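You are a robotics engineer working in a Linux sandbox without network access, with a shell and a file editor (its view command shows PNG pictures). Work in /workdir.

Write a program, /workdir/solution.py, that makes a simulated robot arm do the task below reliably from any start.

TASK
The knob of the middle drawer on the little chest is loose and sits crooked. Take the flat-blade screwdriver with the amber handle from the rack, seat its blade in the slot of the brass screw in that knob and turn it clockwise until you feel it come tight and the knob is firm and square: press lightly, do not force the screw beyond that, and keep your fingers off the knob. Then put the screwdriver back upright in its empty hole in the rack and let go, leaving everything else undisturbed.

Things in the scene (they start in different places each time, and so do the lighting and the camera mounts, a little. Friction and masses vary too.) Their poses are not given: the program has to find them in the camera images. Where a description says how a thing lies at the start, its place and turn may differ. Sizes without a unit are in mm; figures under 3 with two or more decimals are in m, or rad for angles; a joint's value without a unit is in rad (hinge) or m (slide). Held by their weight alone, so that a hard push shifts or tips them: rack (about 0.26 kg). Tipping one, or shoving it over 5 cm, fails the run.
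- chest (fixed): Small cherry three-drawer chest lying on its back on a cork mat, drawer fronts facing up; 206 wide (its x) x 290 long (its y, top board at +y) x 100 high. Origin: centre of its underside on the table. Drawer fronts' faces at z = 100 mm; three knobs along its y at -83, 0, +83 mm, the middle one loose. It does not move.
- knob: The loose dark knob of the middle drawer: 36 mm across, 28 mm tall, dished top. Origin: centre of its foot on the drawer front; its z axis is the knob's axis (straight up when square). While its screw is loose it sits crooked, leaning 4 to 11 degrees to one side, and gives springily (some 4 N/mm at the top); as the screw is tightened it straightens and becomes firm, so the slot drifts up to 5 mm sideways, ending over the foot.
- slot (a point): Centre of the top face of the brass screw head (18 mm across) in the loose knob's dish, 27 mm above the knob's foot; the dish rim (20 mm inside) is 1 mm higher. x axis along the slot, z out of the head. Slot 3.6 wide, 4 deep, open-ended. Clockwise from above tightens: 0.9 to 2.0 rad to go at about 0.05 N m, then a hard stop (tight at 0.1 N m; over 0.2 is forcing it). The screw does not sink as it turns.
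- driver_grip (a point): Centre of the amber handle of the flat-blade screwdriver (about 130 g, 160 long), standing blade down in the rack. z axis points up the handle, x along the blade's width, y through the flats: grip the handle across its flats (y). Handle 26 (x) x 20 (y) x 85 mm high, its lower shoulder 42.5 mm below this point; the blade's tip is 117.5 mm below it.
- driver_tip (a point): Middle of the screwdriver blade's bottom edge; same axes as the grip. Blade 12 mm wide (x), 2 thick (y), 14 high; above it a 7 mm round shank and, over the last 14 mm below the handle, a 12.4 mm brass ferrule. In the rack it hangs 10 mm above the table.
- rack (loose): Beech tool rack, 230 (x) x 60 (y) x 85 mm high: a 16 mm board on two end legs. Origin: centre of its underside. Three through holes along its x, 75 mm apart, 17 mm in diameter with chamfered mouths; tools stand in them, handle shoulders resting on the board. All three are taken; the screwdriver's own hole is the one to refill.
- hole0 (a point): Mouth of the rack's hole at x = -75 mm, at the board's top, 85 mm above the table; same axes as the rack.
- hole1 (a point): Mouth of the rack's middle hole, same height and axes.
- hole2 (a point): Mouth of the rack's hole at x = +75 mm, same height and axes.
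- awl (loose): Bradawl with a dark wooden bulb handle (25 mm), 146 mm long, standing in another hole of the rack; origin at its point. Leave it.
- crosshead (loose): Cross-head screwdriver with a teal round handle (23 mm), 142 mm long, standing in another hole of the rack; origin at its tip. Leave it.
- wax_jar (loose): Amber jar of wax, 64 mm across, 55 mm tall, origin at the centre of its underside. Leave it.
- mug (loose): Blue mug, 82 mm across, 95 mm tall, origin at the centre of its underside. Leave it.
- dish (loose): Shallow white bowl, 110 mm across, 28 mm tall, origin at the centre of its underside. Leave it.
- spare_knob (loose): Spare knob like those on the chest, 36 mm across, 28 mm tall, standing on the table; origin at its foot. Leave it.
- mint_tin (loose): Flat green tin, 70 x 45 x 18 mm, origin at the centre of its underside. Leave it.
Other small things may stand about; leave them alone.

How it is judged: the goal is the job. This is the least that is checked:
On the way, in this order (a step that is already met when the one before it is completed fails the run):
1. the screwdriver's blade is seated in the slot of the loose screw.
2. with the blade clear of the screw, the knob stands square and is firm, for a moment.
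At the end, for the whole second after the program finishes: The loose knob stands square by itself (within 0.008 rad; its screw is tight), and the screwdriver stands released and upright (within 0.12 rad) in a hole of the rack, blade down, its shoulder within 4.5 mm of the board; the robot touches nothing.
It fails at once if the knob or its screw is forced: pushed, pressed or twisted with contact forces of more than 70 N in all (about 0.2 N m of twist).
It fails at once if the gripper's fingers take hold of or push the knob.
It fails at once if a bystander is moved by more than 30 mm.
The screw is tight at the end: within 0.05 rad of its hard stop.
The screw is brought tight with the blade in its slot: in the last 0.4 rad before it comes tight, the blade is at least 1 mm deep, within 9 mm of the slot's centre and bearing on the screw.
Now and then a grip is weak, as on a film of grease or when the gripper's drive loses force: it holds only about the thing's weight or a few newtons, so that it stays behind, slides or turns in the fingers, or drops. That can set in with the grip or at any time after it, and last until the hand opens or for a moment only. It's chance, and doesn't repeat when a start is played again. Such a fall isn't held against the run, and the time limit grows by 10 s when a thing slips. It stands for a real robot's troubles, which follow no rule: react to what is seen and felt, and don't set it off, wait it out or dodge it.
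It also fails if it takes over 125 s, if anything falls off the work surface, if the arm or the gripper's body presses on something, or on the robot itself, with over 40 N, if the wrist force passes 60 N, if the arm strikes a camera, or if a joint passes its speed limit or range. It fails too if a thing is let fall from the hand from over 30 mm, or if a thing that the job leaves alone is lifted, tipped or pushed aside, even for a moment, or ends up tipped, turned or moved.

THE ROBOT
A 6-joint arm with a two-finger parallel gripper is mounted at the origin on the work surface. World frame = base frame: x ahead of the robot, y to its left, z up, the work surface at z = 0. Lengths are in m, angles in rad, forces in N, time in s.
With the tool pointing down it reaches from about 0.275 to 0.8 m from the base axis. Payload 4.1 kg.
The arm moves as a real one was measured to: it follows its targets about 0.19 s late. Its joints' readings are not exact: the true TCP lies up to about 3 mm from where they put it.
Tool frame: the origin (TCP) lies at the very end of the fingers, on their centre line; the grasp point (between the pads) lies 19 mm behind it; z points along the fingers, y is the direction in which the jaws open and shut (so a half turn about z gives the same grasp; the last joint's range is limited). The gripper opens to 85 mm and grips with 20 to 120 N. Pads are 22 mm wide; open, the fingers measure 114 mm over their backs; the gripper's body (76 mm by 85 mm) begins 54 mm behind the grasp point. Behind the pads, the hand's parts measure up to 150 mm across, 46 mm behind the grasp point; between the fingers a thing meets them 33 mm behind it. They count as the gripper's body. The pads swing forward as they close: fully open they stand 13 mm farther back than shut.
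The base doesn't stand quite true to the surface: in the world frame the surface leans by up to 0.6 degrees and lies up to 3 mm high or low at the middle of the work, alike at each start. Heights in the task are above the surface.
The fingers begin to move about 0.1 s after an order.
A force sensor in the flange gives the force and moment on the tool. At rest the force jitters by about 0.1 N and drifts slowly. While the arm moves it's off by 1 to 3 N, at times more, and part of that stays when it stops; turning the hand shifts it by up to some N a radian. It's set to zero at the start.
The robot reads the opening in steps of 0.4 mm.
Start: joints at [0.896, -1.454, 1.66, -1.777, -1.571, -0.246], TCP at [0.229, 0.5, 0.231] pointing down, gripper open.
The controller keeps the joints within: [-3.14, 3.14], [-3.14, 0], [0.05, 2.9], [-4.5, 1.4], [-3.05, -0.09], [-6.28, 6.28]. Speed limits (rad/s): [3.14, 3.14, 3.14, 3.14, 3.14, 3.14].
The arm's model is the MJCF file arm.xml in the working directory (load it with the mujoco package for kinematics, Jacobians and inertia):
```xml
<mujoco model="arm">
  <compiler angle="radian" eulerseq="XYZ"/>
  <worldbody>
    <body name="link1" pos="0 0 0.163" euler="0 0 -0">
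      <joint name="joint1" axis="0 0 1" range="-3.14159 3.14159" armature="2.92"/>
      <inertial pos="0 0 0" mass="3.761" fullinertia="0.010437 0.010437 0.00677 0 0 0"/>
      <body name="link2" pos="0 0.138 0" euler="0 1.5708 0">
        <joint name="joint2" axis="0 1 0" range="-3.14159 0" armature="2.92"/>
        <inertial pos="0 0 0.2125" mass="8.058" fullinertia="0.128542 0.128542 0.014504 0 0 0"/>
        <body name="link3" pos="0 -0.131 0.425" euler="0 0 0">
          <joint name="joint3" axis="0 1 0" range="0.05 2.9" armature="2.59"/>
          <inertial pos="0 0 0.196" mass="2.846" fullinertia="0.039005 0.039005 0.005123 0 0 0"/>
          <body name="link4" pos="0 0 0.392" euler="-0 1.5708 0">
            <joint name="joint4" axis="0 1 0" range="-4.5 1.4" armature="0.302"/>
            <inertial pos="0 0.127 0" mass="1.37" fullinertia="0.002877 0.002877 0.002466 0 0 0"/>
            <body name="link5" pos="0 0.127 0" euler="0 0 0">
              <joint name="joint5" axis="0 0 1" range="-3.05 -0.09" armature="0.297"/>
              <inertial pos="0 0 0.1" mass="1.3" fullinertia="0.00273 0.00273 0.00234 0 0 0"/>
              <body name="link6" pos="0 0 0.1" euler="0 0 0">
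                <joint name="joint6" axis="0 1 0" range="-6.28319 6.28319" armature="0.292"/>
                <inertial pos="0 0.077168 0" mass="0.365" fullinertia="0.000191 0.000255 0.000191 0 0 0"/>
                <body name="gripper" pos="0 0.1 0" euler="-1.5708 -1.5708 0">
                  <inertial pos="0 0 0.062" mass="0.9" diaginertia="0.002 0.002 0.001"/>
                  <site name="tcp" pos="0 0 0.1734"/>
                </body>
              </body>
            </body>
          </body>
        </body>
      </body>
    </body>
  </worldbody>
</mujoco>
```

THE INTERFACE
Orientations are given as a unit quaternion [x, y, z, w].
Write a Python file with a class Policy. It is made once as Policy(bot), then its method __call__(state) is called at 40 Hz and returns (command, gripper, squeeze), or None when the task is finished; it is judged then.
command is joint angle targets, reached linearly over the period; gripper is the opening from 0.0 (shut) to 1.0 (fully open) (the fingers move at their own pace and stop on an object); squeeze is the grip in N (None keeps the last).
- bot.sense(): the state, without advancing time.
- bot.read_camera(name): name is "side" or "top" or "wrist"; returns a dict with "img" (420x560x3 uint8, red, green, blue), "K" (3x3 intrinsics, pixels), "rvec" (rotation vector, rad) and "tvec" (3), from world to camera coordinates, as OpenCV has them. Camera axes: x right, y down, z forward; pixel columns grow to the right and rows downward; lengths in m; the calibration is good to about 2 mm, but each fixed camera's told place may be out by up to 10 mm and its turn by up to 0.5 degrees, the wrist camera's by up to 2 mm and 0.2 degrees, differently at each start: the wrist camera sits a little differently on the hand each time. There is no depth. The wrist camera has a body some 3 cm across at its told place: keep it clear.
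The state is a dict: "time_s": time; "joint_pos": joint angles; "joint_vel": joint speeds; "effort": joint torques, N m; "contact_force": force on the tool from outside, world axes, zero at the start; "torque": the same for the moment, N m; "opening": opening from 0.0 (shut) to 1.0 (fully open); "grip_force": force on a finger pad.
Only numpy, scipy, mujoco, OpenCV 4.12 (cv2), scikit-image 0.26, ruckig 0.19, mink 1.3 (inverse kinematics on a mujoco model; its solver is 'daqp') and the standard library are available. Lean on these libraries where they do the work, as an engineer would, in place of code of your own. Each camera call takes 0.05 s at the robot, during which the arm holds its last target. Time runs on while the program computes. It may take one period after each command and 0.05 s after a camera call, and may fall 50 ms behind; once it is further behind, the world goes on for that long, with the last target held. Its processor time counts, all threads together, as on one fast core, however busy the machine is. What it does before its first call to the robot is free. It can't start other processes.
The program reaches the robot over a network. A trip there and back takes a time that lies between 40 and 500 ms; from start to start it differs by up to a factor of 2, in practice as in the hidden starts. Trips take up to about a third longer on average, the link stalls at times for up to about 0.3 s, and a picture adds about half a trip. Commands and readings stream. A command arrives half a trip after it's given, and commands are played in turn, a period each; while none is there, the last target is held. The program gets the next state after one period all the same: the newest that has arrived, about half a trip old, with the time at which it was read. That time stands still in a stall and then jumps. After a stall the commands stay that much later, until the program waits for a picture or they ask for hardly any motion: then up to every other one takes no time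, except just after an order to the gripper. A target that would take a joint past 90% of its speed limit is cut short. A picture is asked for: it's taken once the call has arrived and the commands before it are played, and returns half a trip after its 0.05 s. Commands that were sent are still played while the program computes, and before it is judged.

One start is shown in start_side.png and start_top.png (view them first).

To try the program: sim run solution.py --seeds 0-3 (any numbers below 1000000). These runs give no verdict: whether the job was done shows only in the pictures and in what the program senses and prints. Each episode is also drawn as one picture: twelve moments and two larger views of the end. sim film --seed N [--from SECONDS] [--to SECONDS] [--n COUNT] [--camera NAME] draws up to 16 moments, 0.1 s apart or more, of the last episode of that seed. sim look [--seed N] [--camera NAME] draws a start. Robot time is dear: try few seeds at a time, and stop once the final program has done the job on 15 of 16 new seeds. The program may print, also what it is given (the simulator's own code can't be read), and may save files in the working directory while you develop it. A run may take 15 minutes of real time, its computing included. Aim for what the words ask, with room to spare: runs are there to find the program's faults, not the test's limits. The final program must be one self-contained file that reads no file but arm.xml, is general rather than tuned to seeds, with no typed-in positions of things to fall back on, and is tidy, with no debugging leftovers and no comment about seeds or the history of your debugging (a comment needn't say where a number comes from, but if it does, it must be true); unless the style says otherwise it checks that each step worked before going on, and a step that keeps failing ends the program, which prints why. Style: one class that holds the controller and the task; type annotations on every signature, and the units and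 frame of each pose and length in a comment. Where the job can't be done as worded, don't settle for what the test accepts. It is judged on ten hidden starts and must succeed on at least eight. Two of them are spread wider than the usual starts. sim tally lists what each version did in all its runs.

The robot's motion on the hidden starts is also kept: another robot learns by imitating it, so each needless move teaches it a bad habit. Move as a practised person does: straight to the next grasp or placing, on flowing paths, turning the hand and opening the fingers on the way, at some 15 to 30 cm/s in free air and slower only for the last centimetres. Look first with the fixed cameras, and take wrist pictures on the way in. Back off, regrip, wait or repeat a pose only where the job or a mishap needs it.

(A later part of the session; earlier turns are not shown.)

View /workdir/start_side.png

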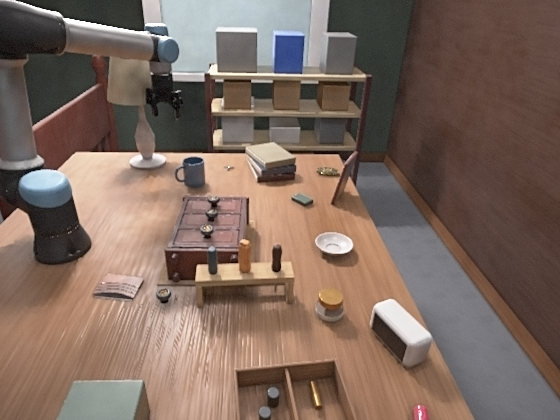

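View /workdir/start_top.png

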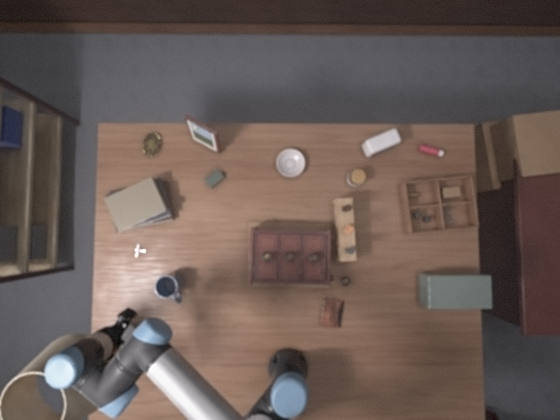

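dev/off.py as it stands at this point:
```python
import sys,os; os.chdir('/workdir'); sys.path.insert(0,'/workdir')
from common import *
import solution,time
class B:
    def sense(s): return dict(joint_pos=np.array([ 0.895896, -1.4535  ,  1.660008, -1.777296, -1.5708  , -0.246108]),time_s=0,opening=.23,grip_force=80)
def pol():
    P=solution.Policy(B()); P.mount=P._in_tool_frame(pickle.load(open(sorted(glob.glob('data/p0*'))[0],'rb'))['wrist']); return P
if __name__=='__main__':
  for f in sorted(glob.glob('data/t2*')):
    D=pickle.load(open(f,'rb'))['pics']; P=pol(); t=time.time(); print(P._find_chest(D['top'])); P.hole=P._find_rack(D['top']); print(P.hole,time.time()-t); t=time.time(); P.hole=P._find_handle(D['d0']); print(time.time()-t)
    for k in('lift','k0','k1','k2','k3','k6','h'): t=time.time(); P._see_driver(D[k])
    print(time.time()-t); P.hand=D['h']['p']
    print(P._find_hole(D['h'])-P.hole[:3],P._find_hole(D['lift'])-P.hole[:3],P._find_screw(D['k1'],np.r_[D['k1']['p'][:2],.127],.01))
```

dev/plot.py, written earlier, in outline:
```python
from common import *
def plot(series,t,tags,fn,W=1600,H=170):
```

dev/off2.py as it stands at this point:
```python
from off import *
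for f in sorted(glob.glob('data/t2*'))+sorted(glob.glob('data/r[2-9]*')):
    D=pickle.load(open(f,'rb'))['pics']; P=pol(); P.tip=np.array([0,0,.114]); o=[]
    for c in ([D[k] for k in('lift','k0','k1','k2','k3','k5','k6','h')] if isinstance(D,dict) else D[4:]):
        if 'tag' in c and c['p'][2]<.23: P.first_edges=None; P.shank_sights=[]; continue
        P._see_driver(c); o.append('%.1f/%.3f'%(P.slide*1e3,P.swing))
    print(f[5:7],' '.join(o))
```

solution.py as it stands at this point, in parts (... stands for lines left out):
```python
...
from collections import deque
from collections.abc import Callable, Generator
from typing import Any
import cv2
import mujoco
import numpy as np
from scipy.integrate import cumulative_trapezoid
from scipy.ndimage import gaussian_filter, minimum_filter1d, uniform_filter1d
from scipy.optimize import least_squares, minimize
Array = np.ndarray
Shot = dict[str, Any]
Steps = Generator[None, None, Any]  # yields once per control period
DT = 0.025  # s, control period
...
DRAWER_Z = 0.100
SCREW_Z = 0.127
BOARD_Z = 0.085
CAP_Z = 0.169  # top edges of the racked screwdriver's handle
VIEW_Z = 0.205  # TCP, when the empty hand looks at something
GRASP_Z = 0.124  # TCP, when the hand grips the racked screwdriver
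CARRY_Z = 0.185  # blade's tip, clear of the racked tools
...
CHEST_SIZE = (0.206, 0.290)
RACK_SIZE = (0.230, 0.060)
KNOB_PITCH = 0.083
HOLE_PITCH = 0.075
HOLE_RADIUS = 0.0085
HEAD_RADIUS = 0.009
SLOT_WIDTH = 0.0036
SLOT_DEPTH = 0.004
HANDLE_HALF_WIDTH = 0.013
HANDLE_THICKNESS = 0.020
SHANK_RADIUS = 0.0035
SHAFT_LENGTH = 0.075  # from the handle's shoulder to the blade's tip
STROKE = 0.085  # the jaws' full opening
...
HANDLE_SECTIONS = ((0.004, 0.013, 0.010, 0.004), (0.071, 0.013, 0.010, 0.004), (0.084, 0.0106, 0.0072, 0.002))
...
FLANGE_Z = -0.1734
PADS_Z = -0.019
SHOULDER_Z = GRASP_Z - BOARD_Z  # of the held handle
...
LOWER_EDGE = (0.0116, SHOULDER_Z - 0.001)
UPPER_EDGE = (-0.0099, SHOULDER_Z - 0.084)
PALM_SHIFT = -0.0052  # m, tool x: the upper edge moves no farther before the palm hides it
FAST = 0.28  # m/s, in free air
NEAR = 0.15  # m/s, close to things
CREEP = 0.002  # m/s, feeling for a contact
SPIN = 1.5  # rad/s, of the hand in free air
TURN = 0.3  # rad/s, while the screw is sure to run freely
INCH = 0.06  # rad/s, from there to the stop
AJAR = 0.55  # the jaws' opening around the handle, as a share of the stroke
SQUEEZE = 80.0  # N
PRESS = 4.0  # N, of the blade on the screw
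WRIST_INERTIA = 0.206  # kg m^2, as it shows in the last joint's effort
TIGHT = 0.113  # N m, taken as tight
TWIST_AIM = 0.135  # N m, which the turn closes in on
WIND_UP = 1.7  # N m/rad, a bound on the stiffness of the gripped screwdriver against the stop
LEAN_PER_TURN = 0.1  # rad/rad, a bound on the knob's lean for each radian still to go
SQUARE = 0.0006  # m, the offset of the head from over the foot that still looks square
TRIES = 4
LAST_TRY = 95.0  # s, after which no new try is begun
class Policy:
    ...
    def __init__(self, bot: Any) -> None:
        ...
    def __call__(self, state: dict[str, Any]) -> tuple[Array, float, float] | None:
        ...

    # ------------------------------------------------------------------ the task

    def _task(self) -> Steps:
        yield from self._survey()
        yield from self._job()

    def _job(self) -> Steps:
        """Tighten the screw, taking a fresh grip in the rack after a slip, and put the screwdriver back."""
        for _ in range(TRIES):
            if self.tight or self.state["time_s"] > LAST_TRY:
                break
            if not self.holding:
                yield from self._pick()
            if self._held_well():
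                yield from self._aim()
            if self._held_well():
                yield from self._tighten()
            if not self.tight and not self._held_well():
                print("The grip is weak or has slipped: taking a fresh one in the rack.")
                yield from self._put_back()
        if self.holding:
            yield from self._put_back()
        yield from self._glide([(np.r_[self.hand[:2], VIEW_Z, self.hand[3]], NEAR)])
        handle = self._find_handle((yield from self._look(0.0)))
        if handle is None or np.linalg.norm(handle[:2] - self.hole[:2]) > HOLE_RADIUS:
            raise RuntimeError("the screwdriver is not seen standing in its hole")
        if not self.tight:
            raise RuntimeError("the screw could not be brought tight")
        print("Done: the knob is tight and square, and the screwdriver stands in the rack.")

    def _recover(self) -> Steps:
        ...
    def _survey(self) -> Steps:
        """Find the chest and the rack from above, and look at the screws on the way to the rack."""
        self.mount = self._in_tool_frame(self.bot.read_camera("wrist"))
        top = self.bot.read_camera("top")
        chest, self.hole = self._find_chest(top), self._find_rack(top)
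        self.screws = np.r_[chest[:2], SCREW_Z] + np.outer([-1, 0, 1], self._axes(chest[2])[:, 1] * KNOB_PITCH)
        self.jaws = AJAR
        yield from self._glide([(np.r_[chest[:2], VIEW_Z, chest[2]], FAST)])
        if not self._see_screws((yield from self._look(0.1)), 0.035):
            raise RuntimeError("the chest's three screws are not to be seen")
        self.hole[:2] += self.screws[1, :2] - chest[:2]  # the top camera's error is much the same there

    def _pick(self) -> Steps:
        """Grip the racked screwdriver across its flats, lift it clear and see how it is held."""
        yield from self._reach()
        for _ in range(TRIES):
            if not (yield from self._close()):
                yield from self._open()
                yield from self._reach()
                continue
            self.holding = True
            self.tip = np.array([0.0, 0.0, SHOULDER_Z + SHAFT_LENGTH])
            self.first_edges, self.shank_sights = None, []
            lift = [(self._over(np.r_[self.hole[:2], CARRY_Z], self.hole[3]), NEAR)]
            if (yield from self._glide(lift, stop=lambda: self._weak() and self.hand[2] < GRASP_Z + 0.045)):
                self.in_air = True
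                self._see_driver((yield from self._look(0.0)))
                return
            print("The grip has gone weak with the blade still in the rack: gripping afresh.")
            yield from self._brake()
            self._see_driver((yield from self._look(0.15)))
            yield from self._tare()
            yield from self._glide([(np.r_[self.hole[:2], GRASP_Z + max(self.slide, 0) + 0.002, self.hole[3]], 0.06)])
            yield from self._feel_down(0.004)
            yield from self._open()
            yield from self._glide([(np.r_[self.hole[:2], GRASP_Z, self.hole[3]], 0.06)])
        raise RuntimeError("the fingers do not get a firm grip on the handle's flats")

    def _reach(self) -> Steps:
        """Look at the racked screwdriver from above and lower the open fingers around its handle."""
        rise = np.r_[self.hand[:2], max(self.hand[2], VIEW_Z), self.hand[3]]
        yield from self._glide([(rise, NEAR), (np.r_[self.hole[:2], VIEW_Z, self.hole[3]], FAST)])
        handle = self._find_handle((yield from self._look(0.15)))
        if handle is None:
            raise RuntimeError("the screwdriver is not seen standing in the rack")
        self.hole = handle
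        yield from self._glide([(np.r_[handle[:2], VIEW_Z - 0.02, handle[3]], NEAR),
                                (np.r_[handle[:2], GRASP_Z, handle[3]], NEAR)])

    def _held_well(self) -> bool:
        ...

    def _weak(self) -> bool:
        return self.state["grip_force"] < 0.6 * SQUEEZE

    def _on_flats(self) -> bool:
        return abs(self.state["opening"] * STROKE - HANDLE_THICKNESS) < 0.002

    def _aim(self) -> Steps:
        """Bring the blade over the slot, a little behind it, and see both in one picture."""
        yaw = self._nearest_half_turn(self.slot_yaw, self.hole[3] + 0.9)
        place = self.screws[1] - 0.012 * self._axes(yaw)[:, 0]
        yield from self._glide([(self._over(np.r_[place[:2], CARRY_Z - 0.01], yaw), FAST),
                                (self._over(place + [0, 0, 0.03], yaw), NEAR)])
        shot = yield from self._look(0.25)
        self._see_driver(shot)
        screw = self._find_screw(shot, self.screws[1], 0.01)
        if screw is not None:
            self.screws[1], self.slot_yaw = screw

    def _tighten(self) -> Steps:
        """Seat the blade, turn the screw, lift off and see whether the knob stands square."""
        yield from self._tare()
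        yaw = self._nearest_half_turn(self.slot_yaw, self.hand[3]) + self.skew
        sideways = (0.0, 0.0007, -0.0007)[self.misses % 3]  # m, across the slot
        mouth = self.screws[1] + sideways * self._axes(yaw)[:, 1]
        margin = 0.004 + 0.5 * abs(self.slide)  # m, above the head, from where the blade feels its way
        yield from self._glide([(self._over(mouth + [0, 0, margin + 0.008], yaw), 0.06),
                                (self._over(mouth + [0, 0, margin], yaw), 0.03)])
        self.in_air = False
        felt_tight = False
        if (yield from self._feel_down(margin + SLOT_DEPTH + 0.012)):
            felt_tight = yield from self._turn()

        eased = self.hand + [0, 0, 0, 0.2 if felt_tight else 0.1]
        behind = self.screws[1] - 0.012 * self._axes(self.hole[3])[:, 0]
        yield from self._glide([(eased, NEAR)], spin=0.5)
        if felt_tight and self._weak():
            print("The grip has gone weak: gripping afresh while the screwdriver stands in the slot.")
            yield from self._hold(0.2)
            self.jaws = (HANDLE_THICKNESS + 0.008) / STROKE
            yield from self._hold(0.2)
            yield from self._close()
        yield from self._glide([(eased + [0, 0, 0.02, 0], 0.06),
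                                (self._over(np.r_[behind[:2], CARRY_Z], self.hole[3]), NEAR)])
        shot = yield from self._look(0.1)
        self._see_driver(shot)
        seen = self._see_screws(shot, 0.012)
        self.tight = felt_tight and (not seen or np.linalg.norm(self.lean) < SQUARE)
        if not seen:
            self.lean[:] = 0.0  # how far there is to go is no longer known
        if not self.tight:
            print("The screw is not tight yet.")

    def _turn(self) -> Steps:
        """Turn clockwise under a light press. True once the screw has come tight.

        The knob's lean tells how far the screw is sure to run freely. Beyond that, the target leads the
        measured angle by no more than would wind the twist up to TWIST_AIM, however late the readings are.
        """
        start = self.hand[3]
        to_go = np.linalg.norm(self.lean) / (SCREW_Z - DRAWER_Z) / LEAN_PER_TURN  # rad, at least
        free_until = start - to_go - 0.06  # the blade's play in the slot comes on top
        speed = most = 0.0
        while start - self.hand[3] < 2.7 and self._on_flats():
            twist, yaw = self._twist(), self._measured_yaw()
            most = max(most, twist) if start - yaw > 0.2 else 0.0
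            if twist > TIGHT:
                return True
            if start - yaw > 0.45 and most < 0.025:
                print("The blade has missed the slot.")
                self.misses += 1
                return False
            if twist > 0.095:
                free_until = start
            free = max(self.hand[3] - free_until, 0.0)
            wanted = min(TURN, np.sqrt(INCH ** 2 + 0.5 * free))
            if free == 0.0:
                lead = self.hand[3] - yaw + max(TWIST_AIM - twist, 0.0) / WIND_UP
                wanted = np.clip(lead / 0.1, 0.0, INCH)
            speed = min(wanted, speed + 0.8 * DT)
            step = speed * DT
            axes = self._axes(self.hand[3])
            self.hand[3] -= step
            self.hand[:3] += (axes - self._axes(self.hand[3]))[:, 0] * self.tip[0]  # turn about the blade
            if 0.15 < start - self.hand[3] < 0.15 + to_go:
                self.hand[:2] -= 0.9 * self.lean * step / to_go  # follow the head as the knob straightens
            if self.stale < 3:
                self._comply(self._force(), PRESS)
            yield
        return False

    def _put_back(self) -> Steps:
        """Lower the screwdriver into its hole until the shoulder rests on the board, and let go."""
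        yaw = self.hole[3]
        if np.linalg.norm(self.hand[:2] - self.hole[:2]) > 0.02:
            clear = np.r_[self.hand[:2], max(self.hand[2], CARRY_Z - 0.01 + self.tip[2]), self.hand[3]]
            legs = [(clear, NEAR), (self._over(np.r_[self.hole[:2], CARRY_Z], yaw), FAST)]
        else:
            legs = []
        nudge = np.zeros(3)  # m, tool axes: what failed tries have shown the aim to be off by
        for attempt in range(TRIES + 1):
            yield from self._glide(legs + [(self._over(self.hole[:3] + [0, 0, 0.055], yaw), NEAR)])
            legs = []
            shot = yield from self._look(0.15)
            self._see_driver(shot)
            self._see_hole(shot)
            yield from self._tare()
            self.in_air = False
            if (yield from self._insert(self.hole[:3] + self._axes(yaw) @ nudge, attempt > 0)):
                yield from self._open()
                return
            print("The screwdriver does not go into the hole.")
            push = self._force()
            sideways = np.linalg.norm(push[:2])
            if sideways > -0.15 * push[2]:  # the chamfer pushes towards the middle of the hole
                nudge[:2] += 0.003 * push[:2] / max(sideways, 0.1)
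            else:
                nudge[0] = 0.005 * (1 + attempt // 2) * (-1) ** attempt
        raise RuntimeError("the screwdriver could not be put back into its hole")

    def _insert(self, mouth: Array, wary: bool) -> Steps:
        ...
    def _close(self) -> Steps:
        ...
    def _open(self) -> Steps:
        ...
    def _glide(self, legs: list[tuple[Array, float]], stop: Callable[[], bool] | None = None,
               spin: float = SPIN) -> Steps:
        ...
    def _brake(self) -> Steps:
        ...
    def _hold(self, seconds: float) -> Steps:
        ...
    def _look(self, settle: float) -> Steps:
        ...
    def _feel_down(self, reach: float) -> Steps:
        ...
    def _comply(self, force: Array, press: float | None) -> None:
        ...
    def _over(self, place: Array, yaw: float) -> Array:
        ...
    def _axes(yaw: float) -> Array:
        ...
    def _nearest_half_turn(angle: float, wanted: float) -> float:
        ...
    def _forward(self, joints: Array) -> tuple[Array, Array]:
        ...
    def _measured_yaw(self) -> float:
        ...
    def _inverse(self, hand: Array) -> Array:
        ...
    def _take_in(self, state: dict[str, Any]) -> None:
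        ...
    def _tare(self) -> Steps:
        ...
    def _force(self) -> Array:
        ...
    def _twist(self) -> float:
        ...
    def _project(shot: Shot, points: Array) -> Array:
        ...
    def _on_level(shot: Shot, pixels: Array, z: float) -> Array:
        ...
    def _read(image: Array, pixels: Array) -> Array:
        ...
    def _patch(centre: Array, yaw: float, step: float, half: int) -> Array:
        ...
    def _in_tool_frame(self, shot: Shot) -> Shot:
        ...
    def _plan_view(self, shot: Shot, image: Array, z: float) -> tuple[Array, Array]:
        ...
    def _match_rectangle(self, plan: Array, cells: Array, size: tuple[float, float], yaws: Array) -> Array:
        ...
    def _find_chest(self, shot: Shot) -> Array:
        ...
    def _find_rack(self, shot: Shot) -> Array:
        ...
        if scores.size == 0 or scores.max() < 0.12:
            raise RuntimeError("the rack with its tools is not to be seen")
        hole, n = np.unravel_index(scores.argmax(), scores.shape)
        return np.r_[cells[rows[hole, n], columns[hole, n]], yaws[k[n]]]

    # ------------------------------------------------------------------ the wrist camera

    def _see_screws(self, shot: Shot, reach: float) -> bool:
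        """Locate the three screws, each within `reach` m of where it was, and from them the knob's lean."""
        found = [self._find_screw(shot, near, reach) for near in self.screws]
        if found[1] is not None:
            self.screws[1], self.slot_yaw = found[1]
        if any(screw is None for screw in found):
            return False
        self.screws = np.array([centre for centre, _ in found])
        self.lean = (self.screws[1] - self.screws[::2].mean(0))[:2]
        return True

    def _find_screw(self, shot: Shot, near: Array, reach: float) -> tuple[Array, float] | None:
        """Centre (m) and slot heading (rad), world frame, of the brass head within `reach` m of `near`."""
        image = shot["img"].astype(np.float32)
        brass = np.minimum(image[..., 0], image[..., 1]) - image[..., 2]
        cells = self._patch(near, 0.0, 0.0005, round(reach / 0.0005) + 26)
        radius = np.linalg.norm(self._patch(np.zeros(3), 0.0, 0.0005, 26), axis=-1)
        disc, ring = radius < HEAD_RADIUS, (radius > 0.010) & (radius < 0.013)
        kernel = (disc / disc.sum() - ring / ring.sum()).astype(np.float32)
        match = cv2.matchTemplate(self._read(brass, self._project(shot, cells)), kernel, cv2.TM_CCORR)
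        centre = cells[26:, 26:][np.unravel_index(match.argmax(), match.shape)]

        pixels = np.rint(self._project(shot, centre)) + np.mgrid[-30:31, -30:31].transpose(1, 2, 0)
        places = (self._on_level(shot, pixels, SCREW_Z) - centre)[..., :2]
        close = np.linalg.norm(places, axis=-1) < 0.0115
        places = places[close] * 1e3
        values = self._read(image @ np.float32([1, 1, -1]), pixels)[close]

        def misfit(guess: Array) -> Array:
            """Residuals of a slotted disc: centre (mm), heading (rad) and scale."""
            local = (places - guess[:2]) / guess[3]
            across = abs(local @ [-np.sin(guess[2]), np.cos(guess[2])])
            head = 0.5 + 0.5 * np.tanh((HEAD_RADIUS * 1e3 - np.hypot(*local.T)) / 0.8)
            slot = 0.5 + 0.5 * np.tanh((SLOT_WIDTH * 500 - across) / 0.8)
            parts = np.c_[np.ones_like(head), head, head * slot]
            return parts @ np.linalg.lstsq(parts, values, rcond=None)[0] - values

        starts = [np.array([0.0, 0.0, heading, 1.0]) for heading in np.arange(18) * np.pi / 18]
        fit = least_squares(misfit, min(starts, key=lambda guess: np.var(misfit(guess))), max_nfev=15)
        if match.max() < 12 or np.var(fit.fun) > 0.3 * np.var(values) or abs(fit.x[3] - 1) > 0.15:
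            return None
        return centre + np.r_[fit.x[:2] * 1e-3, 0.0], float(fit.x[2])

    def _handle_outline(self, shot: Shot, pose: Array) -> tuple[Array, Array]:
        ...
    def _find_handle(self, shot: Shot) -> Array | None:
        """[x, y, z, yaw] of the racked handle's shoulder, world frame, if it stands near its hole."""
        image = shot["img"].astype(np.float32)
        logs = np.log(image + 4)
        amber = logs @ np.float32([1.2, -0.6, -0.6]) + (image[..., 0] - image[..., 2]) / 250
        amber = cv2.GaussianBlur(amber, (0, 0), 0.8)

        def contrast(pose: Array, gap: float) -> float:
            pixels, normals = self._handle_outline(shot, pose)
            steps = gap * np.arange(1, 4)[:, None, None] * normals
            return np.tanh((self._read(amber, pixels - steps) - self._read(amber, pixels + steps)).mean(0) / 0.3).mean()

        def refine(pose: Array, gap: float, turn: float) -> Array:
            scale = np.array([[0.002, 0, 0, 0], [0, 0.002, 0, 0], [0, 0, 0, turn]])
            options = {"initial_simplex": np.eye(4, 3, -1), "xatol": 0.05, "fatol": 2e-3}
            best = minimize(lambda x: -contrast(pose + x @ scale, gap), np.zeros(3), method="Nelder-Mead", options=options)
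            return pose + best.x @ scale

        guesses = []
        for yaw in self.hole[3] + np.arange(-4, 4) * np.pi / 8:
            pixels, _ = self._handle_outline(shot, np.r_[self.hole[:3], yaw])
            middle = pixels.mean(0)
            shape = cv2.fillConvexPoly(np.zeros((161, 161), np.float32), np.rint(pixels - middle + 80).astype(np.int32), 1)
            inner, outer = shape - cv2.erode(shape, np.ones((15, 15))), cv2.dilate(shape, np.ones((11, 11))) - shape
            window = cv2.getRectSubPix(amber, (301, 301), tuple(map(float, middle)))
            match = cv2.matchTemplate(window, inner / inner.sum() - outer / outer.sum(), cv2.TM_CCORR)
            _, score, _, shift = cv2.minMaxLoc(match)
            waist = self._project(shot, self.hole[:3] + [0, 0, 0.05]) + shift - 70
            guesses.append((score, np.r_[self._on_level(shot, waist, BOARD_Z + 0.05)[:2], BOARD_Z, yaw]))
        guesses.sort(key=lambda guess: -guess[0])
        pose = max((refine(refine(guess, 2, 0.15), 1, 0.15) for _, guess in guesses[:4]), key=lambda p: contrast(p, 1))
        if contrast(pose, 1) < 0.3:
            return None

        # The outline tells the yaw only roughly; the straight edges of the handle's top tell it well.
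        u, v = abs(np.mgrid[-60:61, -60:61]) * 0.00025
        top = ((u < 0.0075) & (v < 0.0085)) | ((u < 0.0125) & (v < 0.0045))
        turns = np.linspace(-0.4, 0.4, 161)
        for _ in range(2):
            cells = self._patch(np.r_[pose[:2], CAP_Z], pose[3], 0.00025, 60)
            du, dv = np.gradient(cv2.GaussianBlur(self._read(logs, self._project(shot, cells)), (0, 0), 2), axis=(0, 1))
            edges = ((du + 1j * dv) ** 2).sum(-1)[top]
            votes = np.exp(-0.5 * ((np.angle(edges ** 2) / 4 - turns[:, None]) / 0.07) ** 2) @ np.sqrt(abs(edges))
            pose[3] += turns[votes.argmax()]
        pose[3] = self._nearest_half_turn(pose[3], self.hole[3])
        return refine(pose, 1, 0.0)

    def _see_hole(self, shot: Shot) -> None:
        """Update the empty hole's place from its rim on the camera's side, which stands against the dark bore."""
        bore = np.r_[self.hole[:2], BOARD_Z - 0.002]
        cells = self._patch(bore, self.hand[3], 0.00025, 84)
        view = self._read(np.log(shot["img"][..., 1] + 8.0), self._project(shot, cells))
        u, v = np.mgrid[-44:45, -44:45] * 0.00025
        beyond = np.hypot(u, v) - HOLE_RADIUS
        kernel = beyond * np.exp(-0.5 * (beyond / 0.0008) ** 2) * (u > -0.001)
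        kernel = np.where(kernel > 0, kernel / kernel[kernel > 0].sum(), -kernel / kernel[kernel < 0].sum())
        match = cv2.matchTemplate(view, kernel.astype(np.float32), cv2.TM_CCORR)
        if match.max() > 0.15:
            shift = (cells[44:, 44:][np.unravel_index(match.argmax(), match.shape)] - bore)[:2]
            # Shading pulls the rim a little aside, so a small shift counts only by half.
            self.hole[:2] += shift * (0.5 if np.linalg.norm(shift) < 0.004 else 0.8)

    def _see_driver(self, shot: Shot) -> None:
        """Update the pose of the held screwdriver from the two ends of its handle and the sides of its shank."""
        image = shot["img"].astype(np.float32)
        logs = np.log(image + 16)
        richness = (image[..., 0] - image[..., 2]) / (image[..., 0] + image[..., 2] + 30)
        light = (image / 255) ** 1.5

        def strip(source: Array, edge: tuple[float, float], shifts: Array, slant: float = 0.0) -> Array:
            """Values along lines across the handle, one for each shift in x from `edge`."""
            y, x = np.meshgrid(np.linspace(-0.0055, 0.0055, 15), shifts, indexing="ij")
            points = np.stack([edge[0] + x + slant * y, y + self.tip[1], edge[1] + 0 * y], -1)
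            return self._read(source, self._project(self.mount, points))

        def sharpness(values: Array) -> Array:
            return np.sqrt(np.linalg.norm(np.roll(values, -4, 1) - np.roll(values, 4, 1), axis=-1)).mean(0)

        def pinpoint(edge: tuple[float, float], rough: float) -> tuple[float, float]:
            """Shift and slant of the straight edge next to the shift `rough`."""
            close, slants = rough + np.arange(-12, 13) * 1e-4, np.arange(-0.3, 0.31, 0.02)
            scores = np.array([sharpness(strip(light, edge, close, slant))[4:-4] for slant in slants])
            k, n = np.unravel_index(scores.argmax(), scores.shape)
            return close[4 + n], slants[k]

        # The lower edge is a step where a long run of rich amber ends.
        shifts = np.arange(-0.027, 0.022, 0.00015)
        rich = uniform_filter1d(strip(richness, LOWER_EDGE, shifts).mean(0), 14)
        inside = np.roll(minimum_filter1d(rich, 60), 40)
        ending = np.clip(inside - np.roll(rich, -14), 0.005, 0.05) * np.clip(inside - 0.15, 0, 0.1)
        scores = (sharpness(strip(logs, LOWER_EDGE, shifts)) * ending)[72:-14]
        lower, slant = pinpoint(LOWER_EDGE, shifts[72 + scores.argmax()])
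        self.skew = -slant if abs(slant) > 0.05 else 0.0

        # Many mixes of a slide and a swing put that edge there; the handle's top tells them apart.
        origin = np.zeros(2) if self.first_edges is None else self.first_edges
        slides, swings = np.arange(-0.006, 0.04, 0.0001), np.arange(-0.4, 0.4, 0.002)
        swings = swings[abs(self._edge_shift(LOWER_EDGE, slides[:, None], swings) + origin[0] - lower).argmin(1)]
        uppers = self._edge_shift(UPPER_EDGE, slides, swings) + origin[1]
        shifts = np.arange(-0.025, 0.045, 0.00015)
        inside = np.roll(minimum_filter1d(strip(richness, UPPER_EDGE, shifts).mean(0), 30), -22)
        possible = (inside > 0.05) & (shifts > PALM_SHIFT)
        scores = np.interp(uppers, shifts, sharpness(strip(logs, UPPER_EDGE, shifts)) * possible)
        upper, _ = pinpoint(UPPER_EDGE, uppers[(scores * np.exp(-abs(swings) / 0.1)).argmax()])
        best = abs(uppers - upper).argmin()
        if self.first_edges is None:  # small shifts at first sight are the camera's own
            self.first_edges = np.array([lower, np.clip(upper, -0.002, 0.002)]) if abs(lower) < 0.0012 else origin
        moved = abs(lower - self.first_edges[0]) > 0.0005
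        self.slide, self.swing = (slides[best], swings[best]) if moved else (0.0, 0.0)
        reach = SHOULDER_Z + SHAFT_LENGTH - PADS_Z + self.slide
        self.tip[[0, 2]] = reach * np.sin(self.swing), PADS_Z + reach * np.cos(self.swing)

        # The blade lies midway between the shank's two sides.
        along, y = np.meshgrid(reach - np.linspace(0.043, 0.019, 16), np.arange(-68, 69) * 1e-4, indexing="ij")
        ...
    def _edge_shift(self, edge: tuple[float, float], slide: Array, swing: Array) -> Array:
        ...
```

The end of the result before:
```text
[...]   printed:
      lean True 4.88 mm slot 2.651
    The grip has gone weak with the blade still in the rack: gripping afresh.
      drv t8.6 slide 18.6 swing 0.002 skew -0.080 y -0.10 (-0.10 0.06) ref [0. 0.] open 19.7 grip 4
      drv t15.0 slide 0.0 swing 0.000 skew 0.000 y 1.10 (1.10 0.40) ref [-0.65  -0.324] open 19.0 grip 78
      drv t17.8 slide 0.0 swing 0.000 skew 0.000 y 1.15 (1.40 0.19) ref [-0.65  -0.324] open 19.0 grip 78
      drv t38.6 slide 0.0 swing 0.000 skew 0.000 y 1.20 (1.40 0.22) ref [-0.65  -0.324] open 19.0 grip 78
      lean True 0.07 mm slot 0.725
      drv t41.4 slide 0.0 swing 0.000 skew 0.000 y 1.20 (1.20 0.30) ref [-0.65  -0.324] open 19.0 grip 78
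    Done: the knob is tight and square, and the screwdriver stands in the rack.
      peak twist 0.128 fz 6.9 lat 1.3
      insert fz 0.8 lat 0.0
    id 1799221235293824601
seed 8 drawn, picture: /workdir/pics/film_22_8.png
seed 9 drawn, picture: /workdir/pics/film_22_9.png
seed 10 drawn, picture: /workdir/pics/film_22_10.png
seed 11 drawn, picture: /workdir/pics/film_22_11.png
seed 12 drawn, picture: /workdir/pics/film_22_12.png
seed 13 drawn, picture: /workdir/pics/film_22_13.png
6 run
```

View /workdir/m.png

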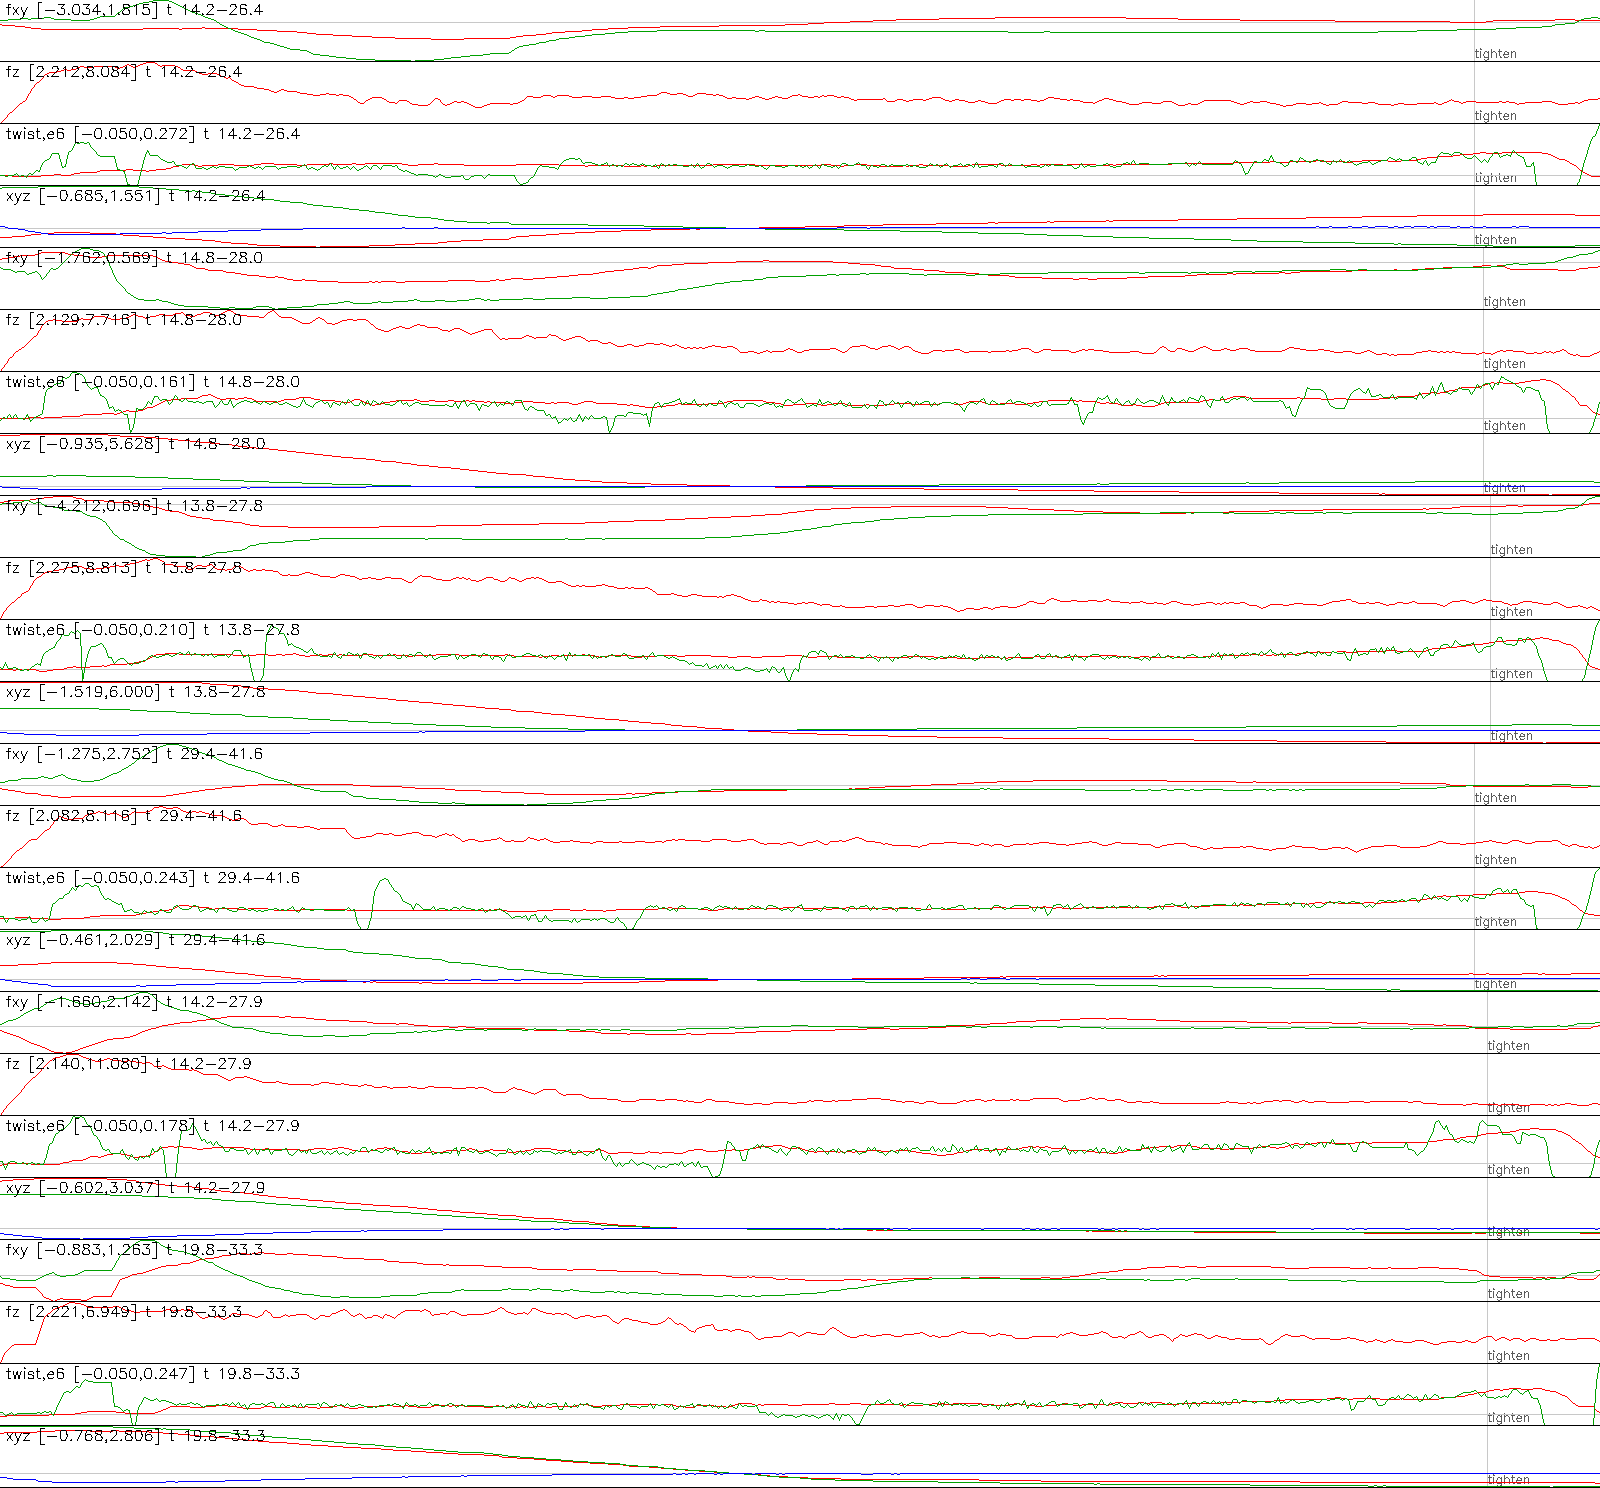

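```bash
cd /workdir/dev; cat > a14.py <<'E'
from off import *
fs=sorted(glob.glob('data/r3*')); O=[]; P=pol()
for f,idx in ((0,(4,5,6,7)),(3,(4,5,6,9)),(4,(4,5,6,7)),(2,(4,5,6,7))):
    D=pickle.load(open(fs[f],'rb'))['pics']
    for i in idx:
        Z,Y=np.meshgrid(np.linspace(.13,.03,400),np.arange(-105,105)*1.2e-4,indexing='ij'); uv=P._project(P.mount,np.stack([0*Y,Y,Z],-1))
        W=cv2.remap(D[i]['img'],uv[...,0],uv[...,1],cv2.INTER_CUBIC)[...,::-1].copy(); W[::6,105]=0; O.append(W)
cv2.imwrite('m.png',np.vstack([np.hstack(O[:8]),np.hstack(O[8:])]))
E
python a14.py
```

View /workdir/m.png

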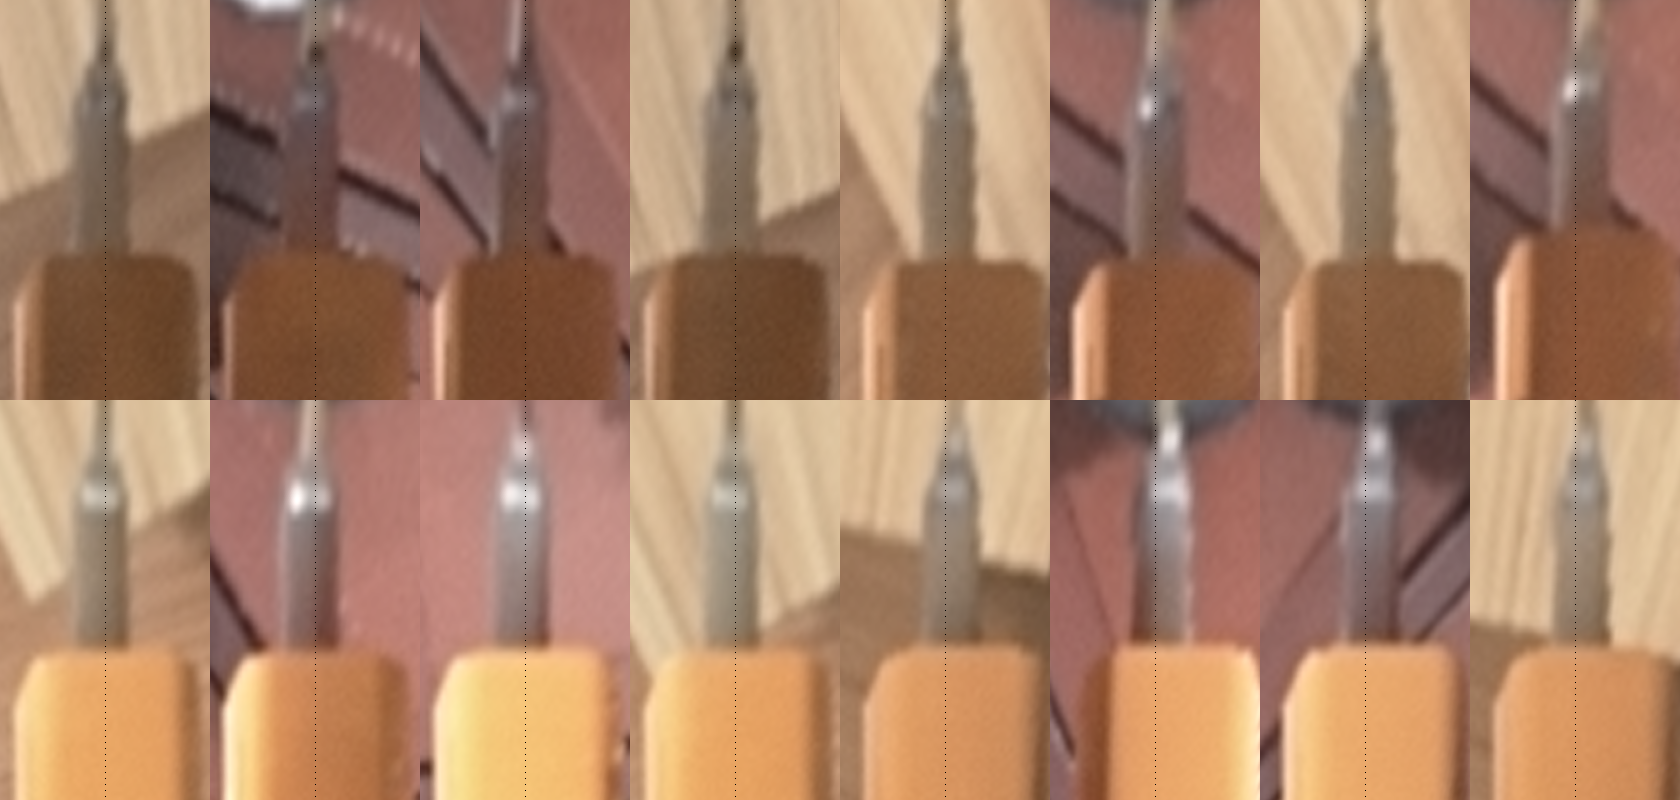

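```bash
cd /workdir/dev; cat > a15.py <<'E'
from off import *
from solution import *
P=pol(); runs=[]
for f in sorted(glob.glob('data/r[1-9]*')):
    D=pickle.load(open(f,'rb'))['pics']; cur=[]
    for c in D[3:]:
        if c['p'][2]<.23:
            if len(cur)>1: runs.append(cur)
            cur=[]
        else: cur.append(c['img'].astype(np.float32))
    if len(cur)>1: runs.append(cur)
sh=np.arange(-.003,.003,.00005)
def loc(F,sgn,mode,w):
    y,x=np.meshgrid(np.linspace(-.005,.005,15),sh,indexing='ij'); pr=P._read(F,P._project(P.mount,np.stack([LOWER_EDGE[0]+x,y,LOWER_EDGE[1]+0*y],-1)))
    g=pr[:,2*w:]-pr[:,:-2*w]
    if g.ndim==2: g=-g.mean(0)
    elif mode==0: g=np.linalg.norm(g.mean(0),axis=-1)
    elif mode==1: g=np.sqrt(np.linalg.norm(g,axis=-1)).mean(0)
    else: g=np.linalg.norm(np.median(g,0),axis=-1)
    return sh[w+g.argmax()]*1e3
rich=lambda I:(I[...,0]-I[...,2])/(I[...,0]+I[...,2]+30)
V={'light':(lambda I:(I/255)**1.5,1),'lightsigned':(lambda I:(I/255)**1.5,0),'lightmed':(lambda I:(I/255)**1.5,2),'rich':(rich,0),'R-B':(lambda I:I[...,0]-I[...,2],0),'l+r':(lambda I:np.dstack([(I/255)**1.5,rich(I)]),0),'l+r med':(lambda I:np.dstack([(I/255)**1.5,rich(I)]),2),'l+.5r':(lambda I:np.dstack([(I/255)**1.5,.5*rich(I)]),0)}
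for n,(f,mode) in V.items():
  for w in (8,14):
    d=[]
    for r in runs:
        v=np.array([loc(f(I),1,mode,w) for I in r])
        if abs(v).max()<2: d+=list(v[1:]-v[0])
    d=np.array(d); print(n,w,len(d),d.std().round(3),np.sort(abs(d))[-6:])
E
python a15.py
```

```text
light 8 37 0.164 [0.3 0.3 0.3 0.3 0.5 0.6]
light 14 39 0.289 [0.3  0.3  0.3  0.3  0.55 1.55]
lightsigned 8 37 0.372 [0.3  0.3  0.5  0.55 0.85 1.95]
lightsigned 14 36 0.168 [0.3  0.3  0.3  0.3  0.35 0.6 ]
lightmed 8 39 0.311 [0.55 0.6  0.6  0.6  0.65 0.85]
lightmed 14 40 0.685 [0.75 0.75 0.85 1.   1.25 3.2 ]
rich 8 40 0.765 [1.9  1.95 1.95 1.95 1.95 2.  ]
rich 14 39 0.704 [1.65 1.7  1.75 1.8  1.85 2.  ]
R-B 8 39 0.295 [0.35 0.55 0.55 0.55 0.85 0.85]
R-B 14 39 0.193 [0.35 0.35 0.35 0.35 0.35 0.4 ]
l+r 8 37 0.346 [0.3  0.3  0.3  0.35 0.5  1.95]
l+r 14 36 0.141 [0.3 0.3 0.3 0.3 0.3 0.3]
l+r med 8 39 0.301 [0.55 0.55 0.55 0.55 0.55 0.65]
l+r med 14 40 0.551 [0.4  0.5  0.5  0.55 0.85 3.2 ]
l+.5r 8 37 0.367 [0.3  0.35 0.5  0.55 0.85 1.95]
l+.5r 14 36 0.145 [0.3 0.3 0.3 0.3 0.3 0.3]
```

```bash
cd /workdir; python - <<'E'
s=open('solution.py').read()
def rep(a,b):
    global s
    assert s.count(a)==1,(s.count(a),a); s=s.replace(a,b)
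def between(a,b,new):
    global s
    i=s.index(a); j=s.index(b,i); s=s[:i]+new+s[j:]
between("        def pinpoint(","        # The lower edge is",'')
rep("        light = (image / 255) ** 1.5\n","")
between("        lower, slant = pinpoint","        # Many mixes",'''        shifts = shifts[72 + scores.argmax()] + np.arange(-44, 45) * 0.00005
        slants = np.arange(-0.4, 0.41, 0.02) if self._wedged() else np.zeros(1)
        warmth = np.array([strip(image[..., 0] - image[..., 2], LOWER_EDGE, shifts, slant).mean(0) for slant in slants])
        drops = warmth[:, :-28] - warmth[:, 28:]
        k, n = np.unravel_index(drops.argmax(), drops.shape)
        lower, self.skew = shifts[14 + n], -slants[k]

''')
rep("        upper, _ = pinpoint(UPPER_EDGE, uppers[(scores * np.exp(-abs(swings) / 0.1)).argmax()])\n        best = abs(uppers - upper).argmin()\n","        best = (scores * np.exp(-abs(swings) / 0.2)).argmax()\n")
rep("np.clip(upper, -0.002, 0.002)]) if abs(lower) < 0.0012 else origin","np.clip(uppers[best], -0.002, 0.002)]) * (abs(lower) < 0.0013)")
rep("moved = abs(lower - self.first_edges[0]) > 0.0005","moved = abs(lower - self.first_edges[0]) > 0.00055")
rep("    def _aim(self)",'''    def _wedged(self) -> bool:
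        """Whether the jaws stand wider than a firm grip on the flats would leave them."""
        return self.state["opening"] * STROKE > HANDLE_THICKNESS - 0.0005

    def _aim(self)''')
between("    def _job(self)","        if handle is None or np.linalg",'''    def _job(self) -> Steps:
        """Tighten the screw, taking a fresh grip in the rack after a slip, and put the screwdriver back."""
        for _ in range(TRIES):
            if self.tight or self.state["time_s"] > LAST_TRY:
                break
            if not self.holding:
                yield from self._pick()
            if self._held_well() and (yield from self._aim()):
                yield from self._tighten()
            if not self.tight and not self._held_well():
                print("The grip is weak or has slipped: taking a fresh one in the rack.")
                yield from self._put_back()
        if self.holding:
            yield from self._put_back()
        handle = yield from self._view_handle()
''')
between("    def _reach(self)","        if handle is None:\n            raise RuntimeError(\"the screwdriver is not seen standing in the rack",'''    def _view_handle(self) -> Steps:
        """Look down at the screwdriver's hole with the empty hand; the pose of the handle, if it stands there."""
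        rise = np.r_[self.hand[:2], max(self.hand[2], VIEW_Z), self.hand[3]]
        yield from self._glide([(rise, NEAR), (np.r_[self.hole[:2], VIEW_Z, self.hole[3]], FAST)])
        return self._find_handle((yield from self._look(0.15)))

    def _reach(self) -> Steps:
        """Lower the open fingers around the handle of the racked screwdriver."""
        handle = yield from self._view_handle()
''')
between('        """Bring the blade over the slot',"    def _tighten(self)",'''        """Bring the blade over the slot, a little behind it, and see both in one picture. True if all is well."""
        yaw = self._nearest_half_turn(self.slot_yaw, self.hole[3] + 0.9)
        place = self.screws[1] - 0.012 * self._axes(yaw)[:, 0]
        legs = [(self._over(np.r_[place[:2], CARRY_Z - 0.01], yaw), FAST), (self._over(place + [0, 0, 0.03], yaw), NEAR)]
        arrived = yield from self._glide(legs, stop=lambda: self._weak() or not self._on_flats())
        if not arrived:
            yield from self._brake()
        shot = yield from self._look(0.25)
        self._see_driver(shot)
        if not arrived:
            return False
        screw = self._find_screw(shot, self.screws[1], 0.01)
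        if screw is None:
            print("The screw is hard to make out from here: going by the earlier picture.")
        else:
            self.screws[1], self.slot_yaw = screw
        return self._held_well()

''')
between("        seen = self._see_screws(shot, 0.012)","        if not self.tight:\n            print(\"The screw is not tight",'''        self._see_screws(shot, 0.012)
        self.tight = felt_tight and np.linalg.norm(self.lean) < SQUARE
''')
between("    def _see_screws(","    def _find_screw(",'''    def _see_screws(self, shot: Shot, reach: float) -> bool:
        """Locate the screws, each within `reach` m of where it was. True if the middle one is seen.

        The knob's lean follows from all three, and is taken as none if one of them is not seen.
        """
        found = [self._find_screw(shot, near, reach) for near in self.screws]
        self.lean = np.zeros(2)
        if found[1] is None:
            return False
        self.screws[1], self.slot_yaw = found[1]
        if found[0] is not None and found[2] is not None:
            self.screws[0], self.screws[2] = found[0][0], found[2][0]
            self.lean = (self.screws[1] - self.screws[::2].mean(0))[:2]
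        return True

''')
rep("the chest's three screws are not to be seen","the middle knob's screw is not to be seen")
rep("start - to_go - 0.06","start - to_go - 0.08")
rep("TRIES = 4","TRIES = 5"); rep("range(TRIES + 1)","range(TRIES)")
open('solution.py','w').write(s)
E
cd dev; python off2.py; cat > a16.py <<'E'
from off import *
from plot import load
import solution,re
src=open('solution.py').read().replace("        if match.max() < 12 or","        ST.append((match.max(),1-np.var(fit.fun)/np.var(values),fit.x[3]))\n        if match.max() < 12 or").replace("        if contrast(pose, 1) < 0.3:","        HS.append(contrast(pose,1))\n        if contrast(pose, 1) < 0.3:").replace("        if match.max() > 0.15:","        OS.append(match.max())\n        if match.max() > 0.15:")
G=dict(ST=[],HS=[],OS=[]); exec(src,G); P=G['Policy'](B()); O=[]
for f in sorted(glob.glob('data/r[2-9]*')):
    D=load(f); F=D['contact_force'][:,2]; print(f[5:7],[(str(t),F[D['tag']==t].max().round(1),F[D['tag']==t].min().round(1)) for t in dict.fromkeys(D['tag']) if t and abs(F[D['tag']==t]).max()>5])
    for c in D['pics'][2:]:
        P.screws=c['knobs'].copy(); P.hole=c['hole'].copy(); P.hand=c['p']
        if c['tag'] in('survey','tighten'): P._see_screws(c,.035 if c['tag']=='survey' else .012)
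        if c['tag']=='aim': P._find_screw(c,P.screws[1],.01)
        if c['p'][2]<.21 and c['p'][2]>.2 and c['tag']!='survey': P._find_handle(c)
        if c['tag']=='put_back': P._see_hole(c); O.append((P.hole-c['hole'])[:2]*1e3)
S=np.array(G['ST']); print(np.percentile(S,[0,5,50,100],axis=0),np.sort(G['HS']),np.sort(G['OS']),np.array(O).T)
E
python a16.py; cd ..; sim tally
```

```text
t2 0.0/0.000 0.0/0.000 0.0/0.000 0.0/0.000 0.0/0.000 -2.0/0.038 -1.9/0.036 -1.1/0.030
t2 0.0/0.000 0.0/0.000 0.8/0.004 0.6/0.006 0.5/0.006 0.2/-0.064 0.3/-0.044 -0.3/-0.040
r2 0.0/0.000 0.0/0.000 0.0/0.000 0.0/0.000
r2 0.0/0.000 0.0/0.000 0.0/0.000 0.0/0.000
r2 0.0/0.000 0.0/0.000 0.0/0.000 0.0/0.000 0.0/0.000 0.0/0.000 0.0/0.000
r2 13.9/-0.020 13.9/-0.014 0.0/0.000 0.0/0.000 0.0/0.000 0.0/0.000 0.0/0.000 0.0/0.000
r3 0.0/0.000 0.0/0.000 0.0/0.000 0.0/0.000
r3 0.0/0.000 0.0/0.014 0.0/0.000 0.0/0.000
r3 0.0/0.000 0.0/0.000 0.0/0.000 0.0/0.000
r3 0.0/0.000 0.0/0.000 0.0/0.000 6.5/-0.012 5.1/0.000 5.6/0.000 6.5/-0.012
r3 0.0/0.000 0.0/0.000 0.0/0.000 0.0/0.000
r3 0.0/0.000 0.0/0.000 0.0/0.000 0.0/0.000
r2 [('pick', np.float64(12.1), np.float64(-2.7)), ('turn', np.float64(6.4), np.float64(1.7)), ('open', np.float64(10.1), np.float64(-0.3))]
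r2 [('pick', np.float64(13.9), np.float64(-2.2)), ('turn', np.float64(9.7), np.float64(1.7)), ('open', np.float64(14.8), np.float64(-0.2))]
r2 [('turn', np.float64(7.1), np.float64(1.2)), ('put_back', np.float64(23.3), np.float64(-2.9))]
r2 [('open', np.float64(8.5), np.float64(-0.3)), ('turn', np.float64(8.6), np.float64(1.2))]
r3 [('turn', np.float64(7.0), np.float64(1.2)), ('open', np.float64(8.4), np.float64(-0.1))]
r3 [('pick', np.float64(11.8), np.float64(-2.5)), ('turn', np.float64(7.1), np.float64(1.6)), ('open', np.float64(6.5), np.float64(1.4))]
r3 [('pick', np.float64(6.0), np.float64(-2.4)), ('turn', np.float64(8.3), np.float64(2.0)), ('open', np.float64(16.7), np.float64(0.2))]
r3 [('pick', np.float64(12.6), np.float64(-3.7)), ('open', np.float64(7.3), np.float64(-0.3)), ('turn', np.float64(6.4), np.float64(0.4))]
r3 [('turn', np.float64(9.8), np.float64(1.1)), ('open', np.float64(13.7), np.float64(0.1))]
r3 [('pick', np.float64(11.0), np.float64(-3.3)), ('open', np.float64(7.4), np.float64(-0.0)), ('turn', np.float64(5.9), np.float64(1.6))]
version 1, dev/probe0.py: 2 runs, on seeds 0-1; peak wrist force 0 N, highest fall 0 mm, largest shift of a thing to be left alone 0 mm
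version 2, dev/run_t1.py: 6 runs, on seeds 0-5; peak wrist force 1 N, highest fall 0 mm, largest shift of a thing to be left alone 0 mm
version 3, dev/run_t2.py: 2 runs, on seeds 0-1; peak wrist force 30 N, highest fall 1 mm, largest shift of a thing to be left alone 2 mm
version 4, dev/logged.py: 2 runs, on seeds 2-3; peak wrist force 14 N, highest fall 0 mm, largest shift of a thing to be left alone 0 mm
version 5, dev/logged.py: 4 runs, on seeds 4-7; peak wrist force 23 N, highest fall 0 mm, largest shift of a thing to be left alone 0 mm
version 6, dev/logged.py: 6 runs, on seeds 8-13; peak wrist force 16 N, highest fall 0 mm, largest shift of a thing to be left alone 0 mm
The program as it stands hasn't run.
Traceback (most recent call last):
  File "/workdir/dev/a16.py", line 14, in <module>
    S=np.array(G['ST']); print(np.percentile(S,[0,5,50,100],axis=0),np.sort(G['HS']),np.sort(G['OS']),np.array(O).T)
                               ~~~~~~~~~~~~~^^^^^^^^^^^^^^^^^^^^^^^
IndexError: index -1 is out of bounds for axis 0 with size 0
```

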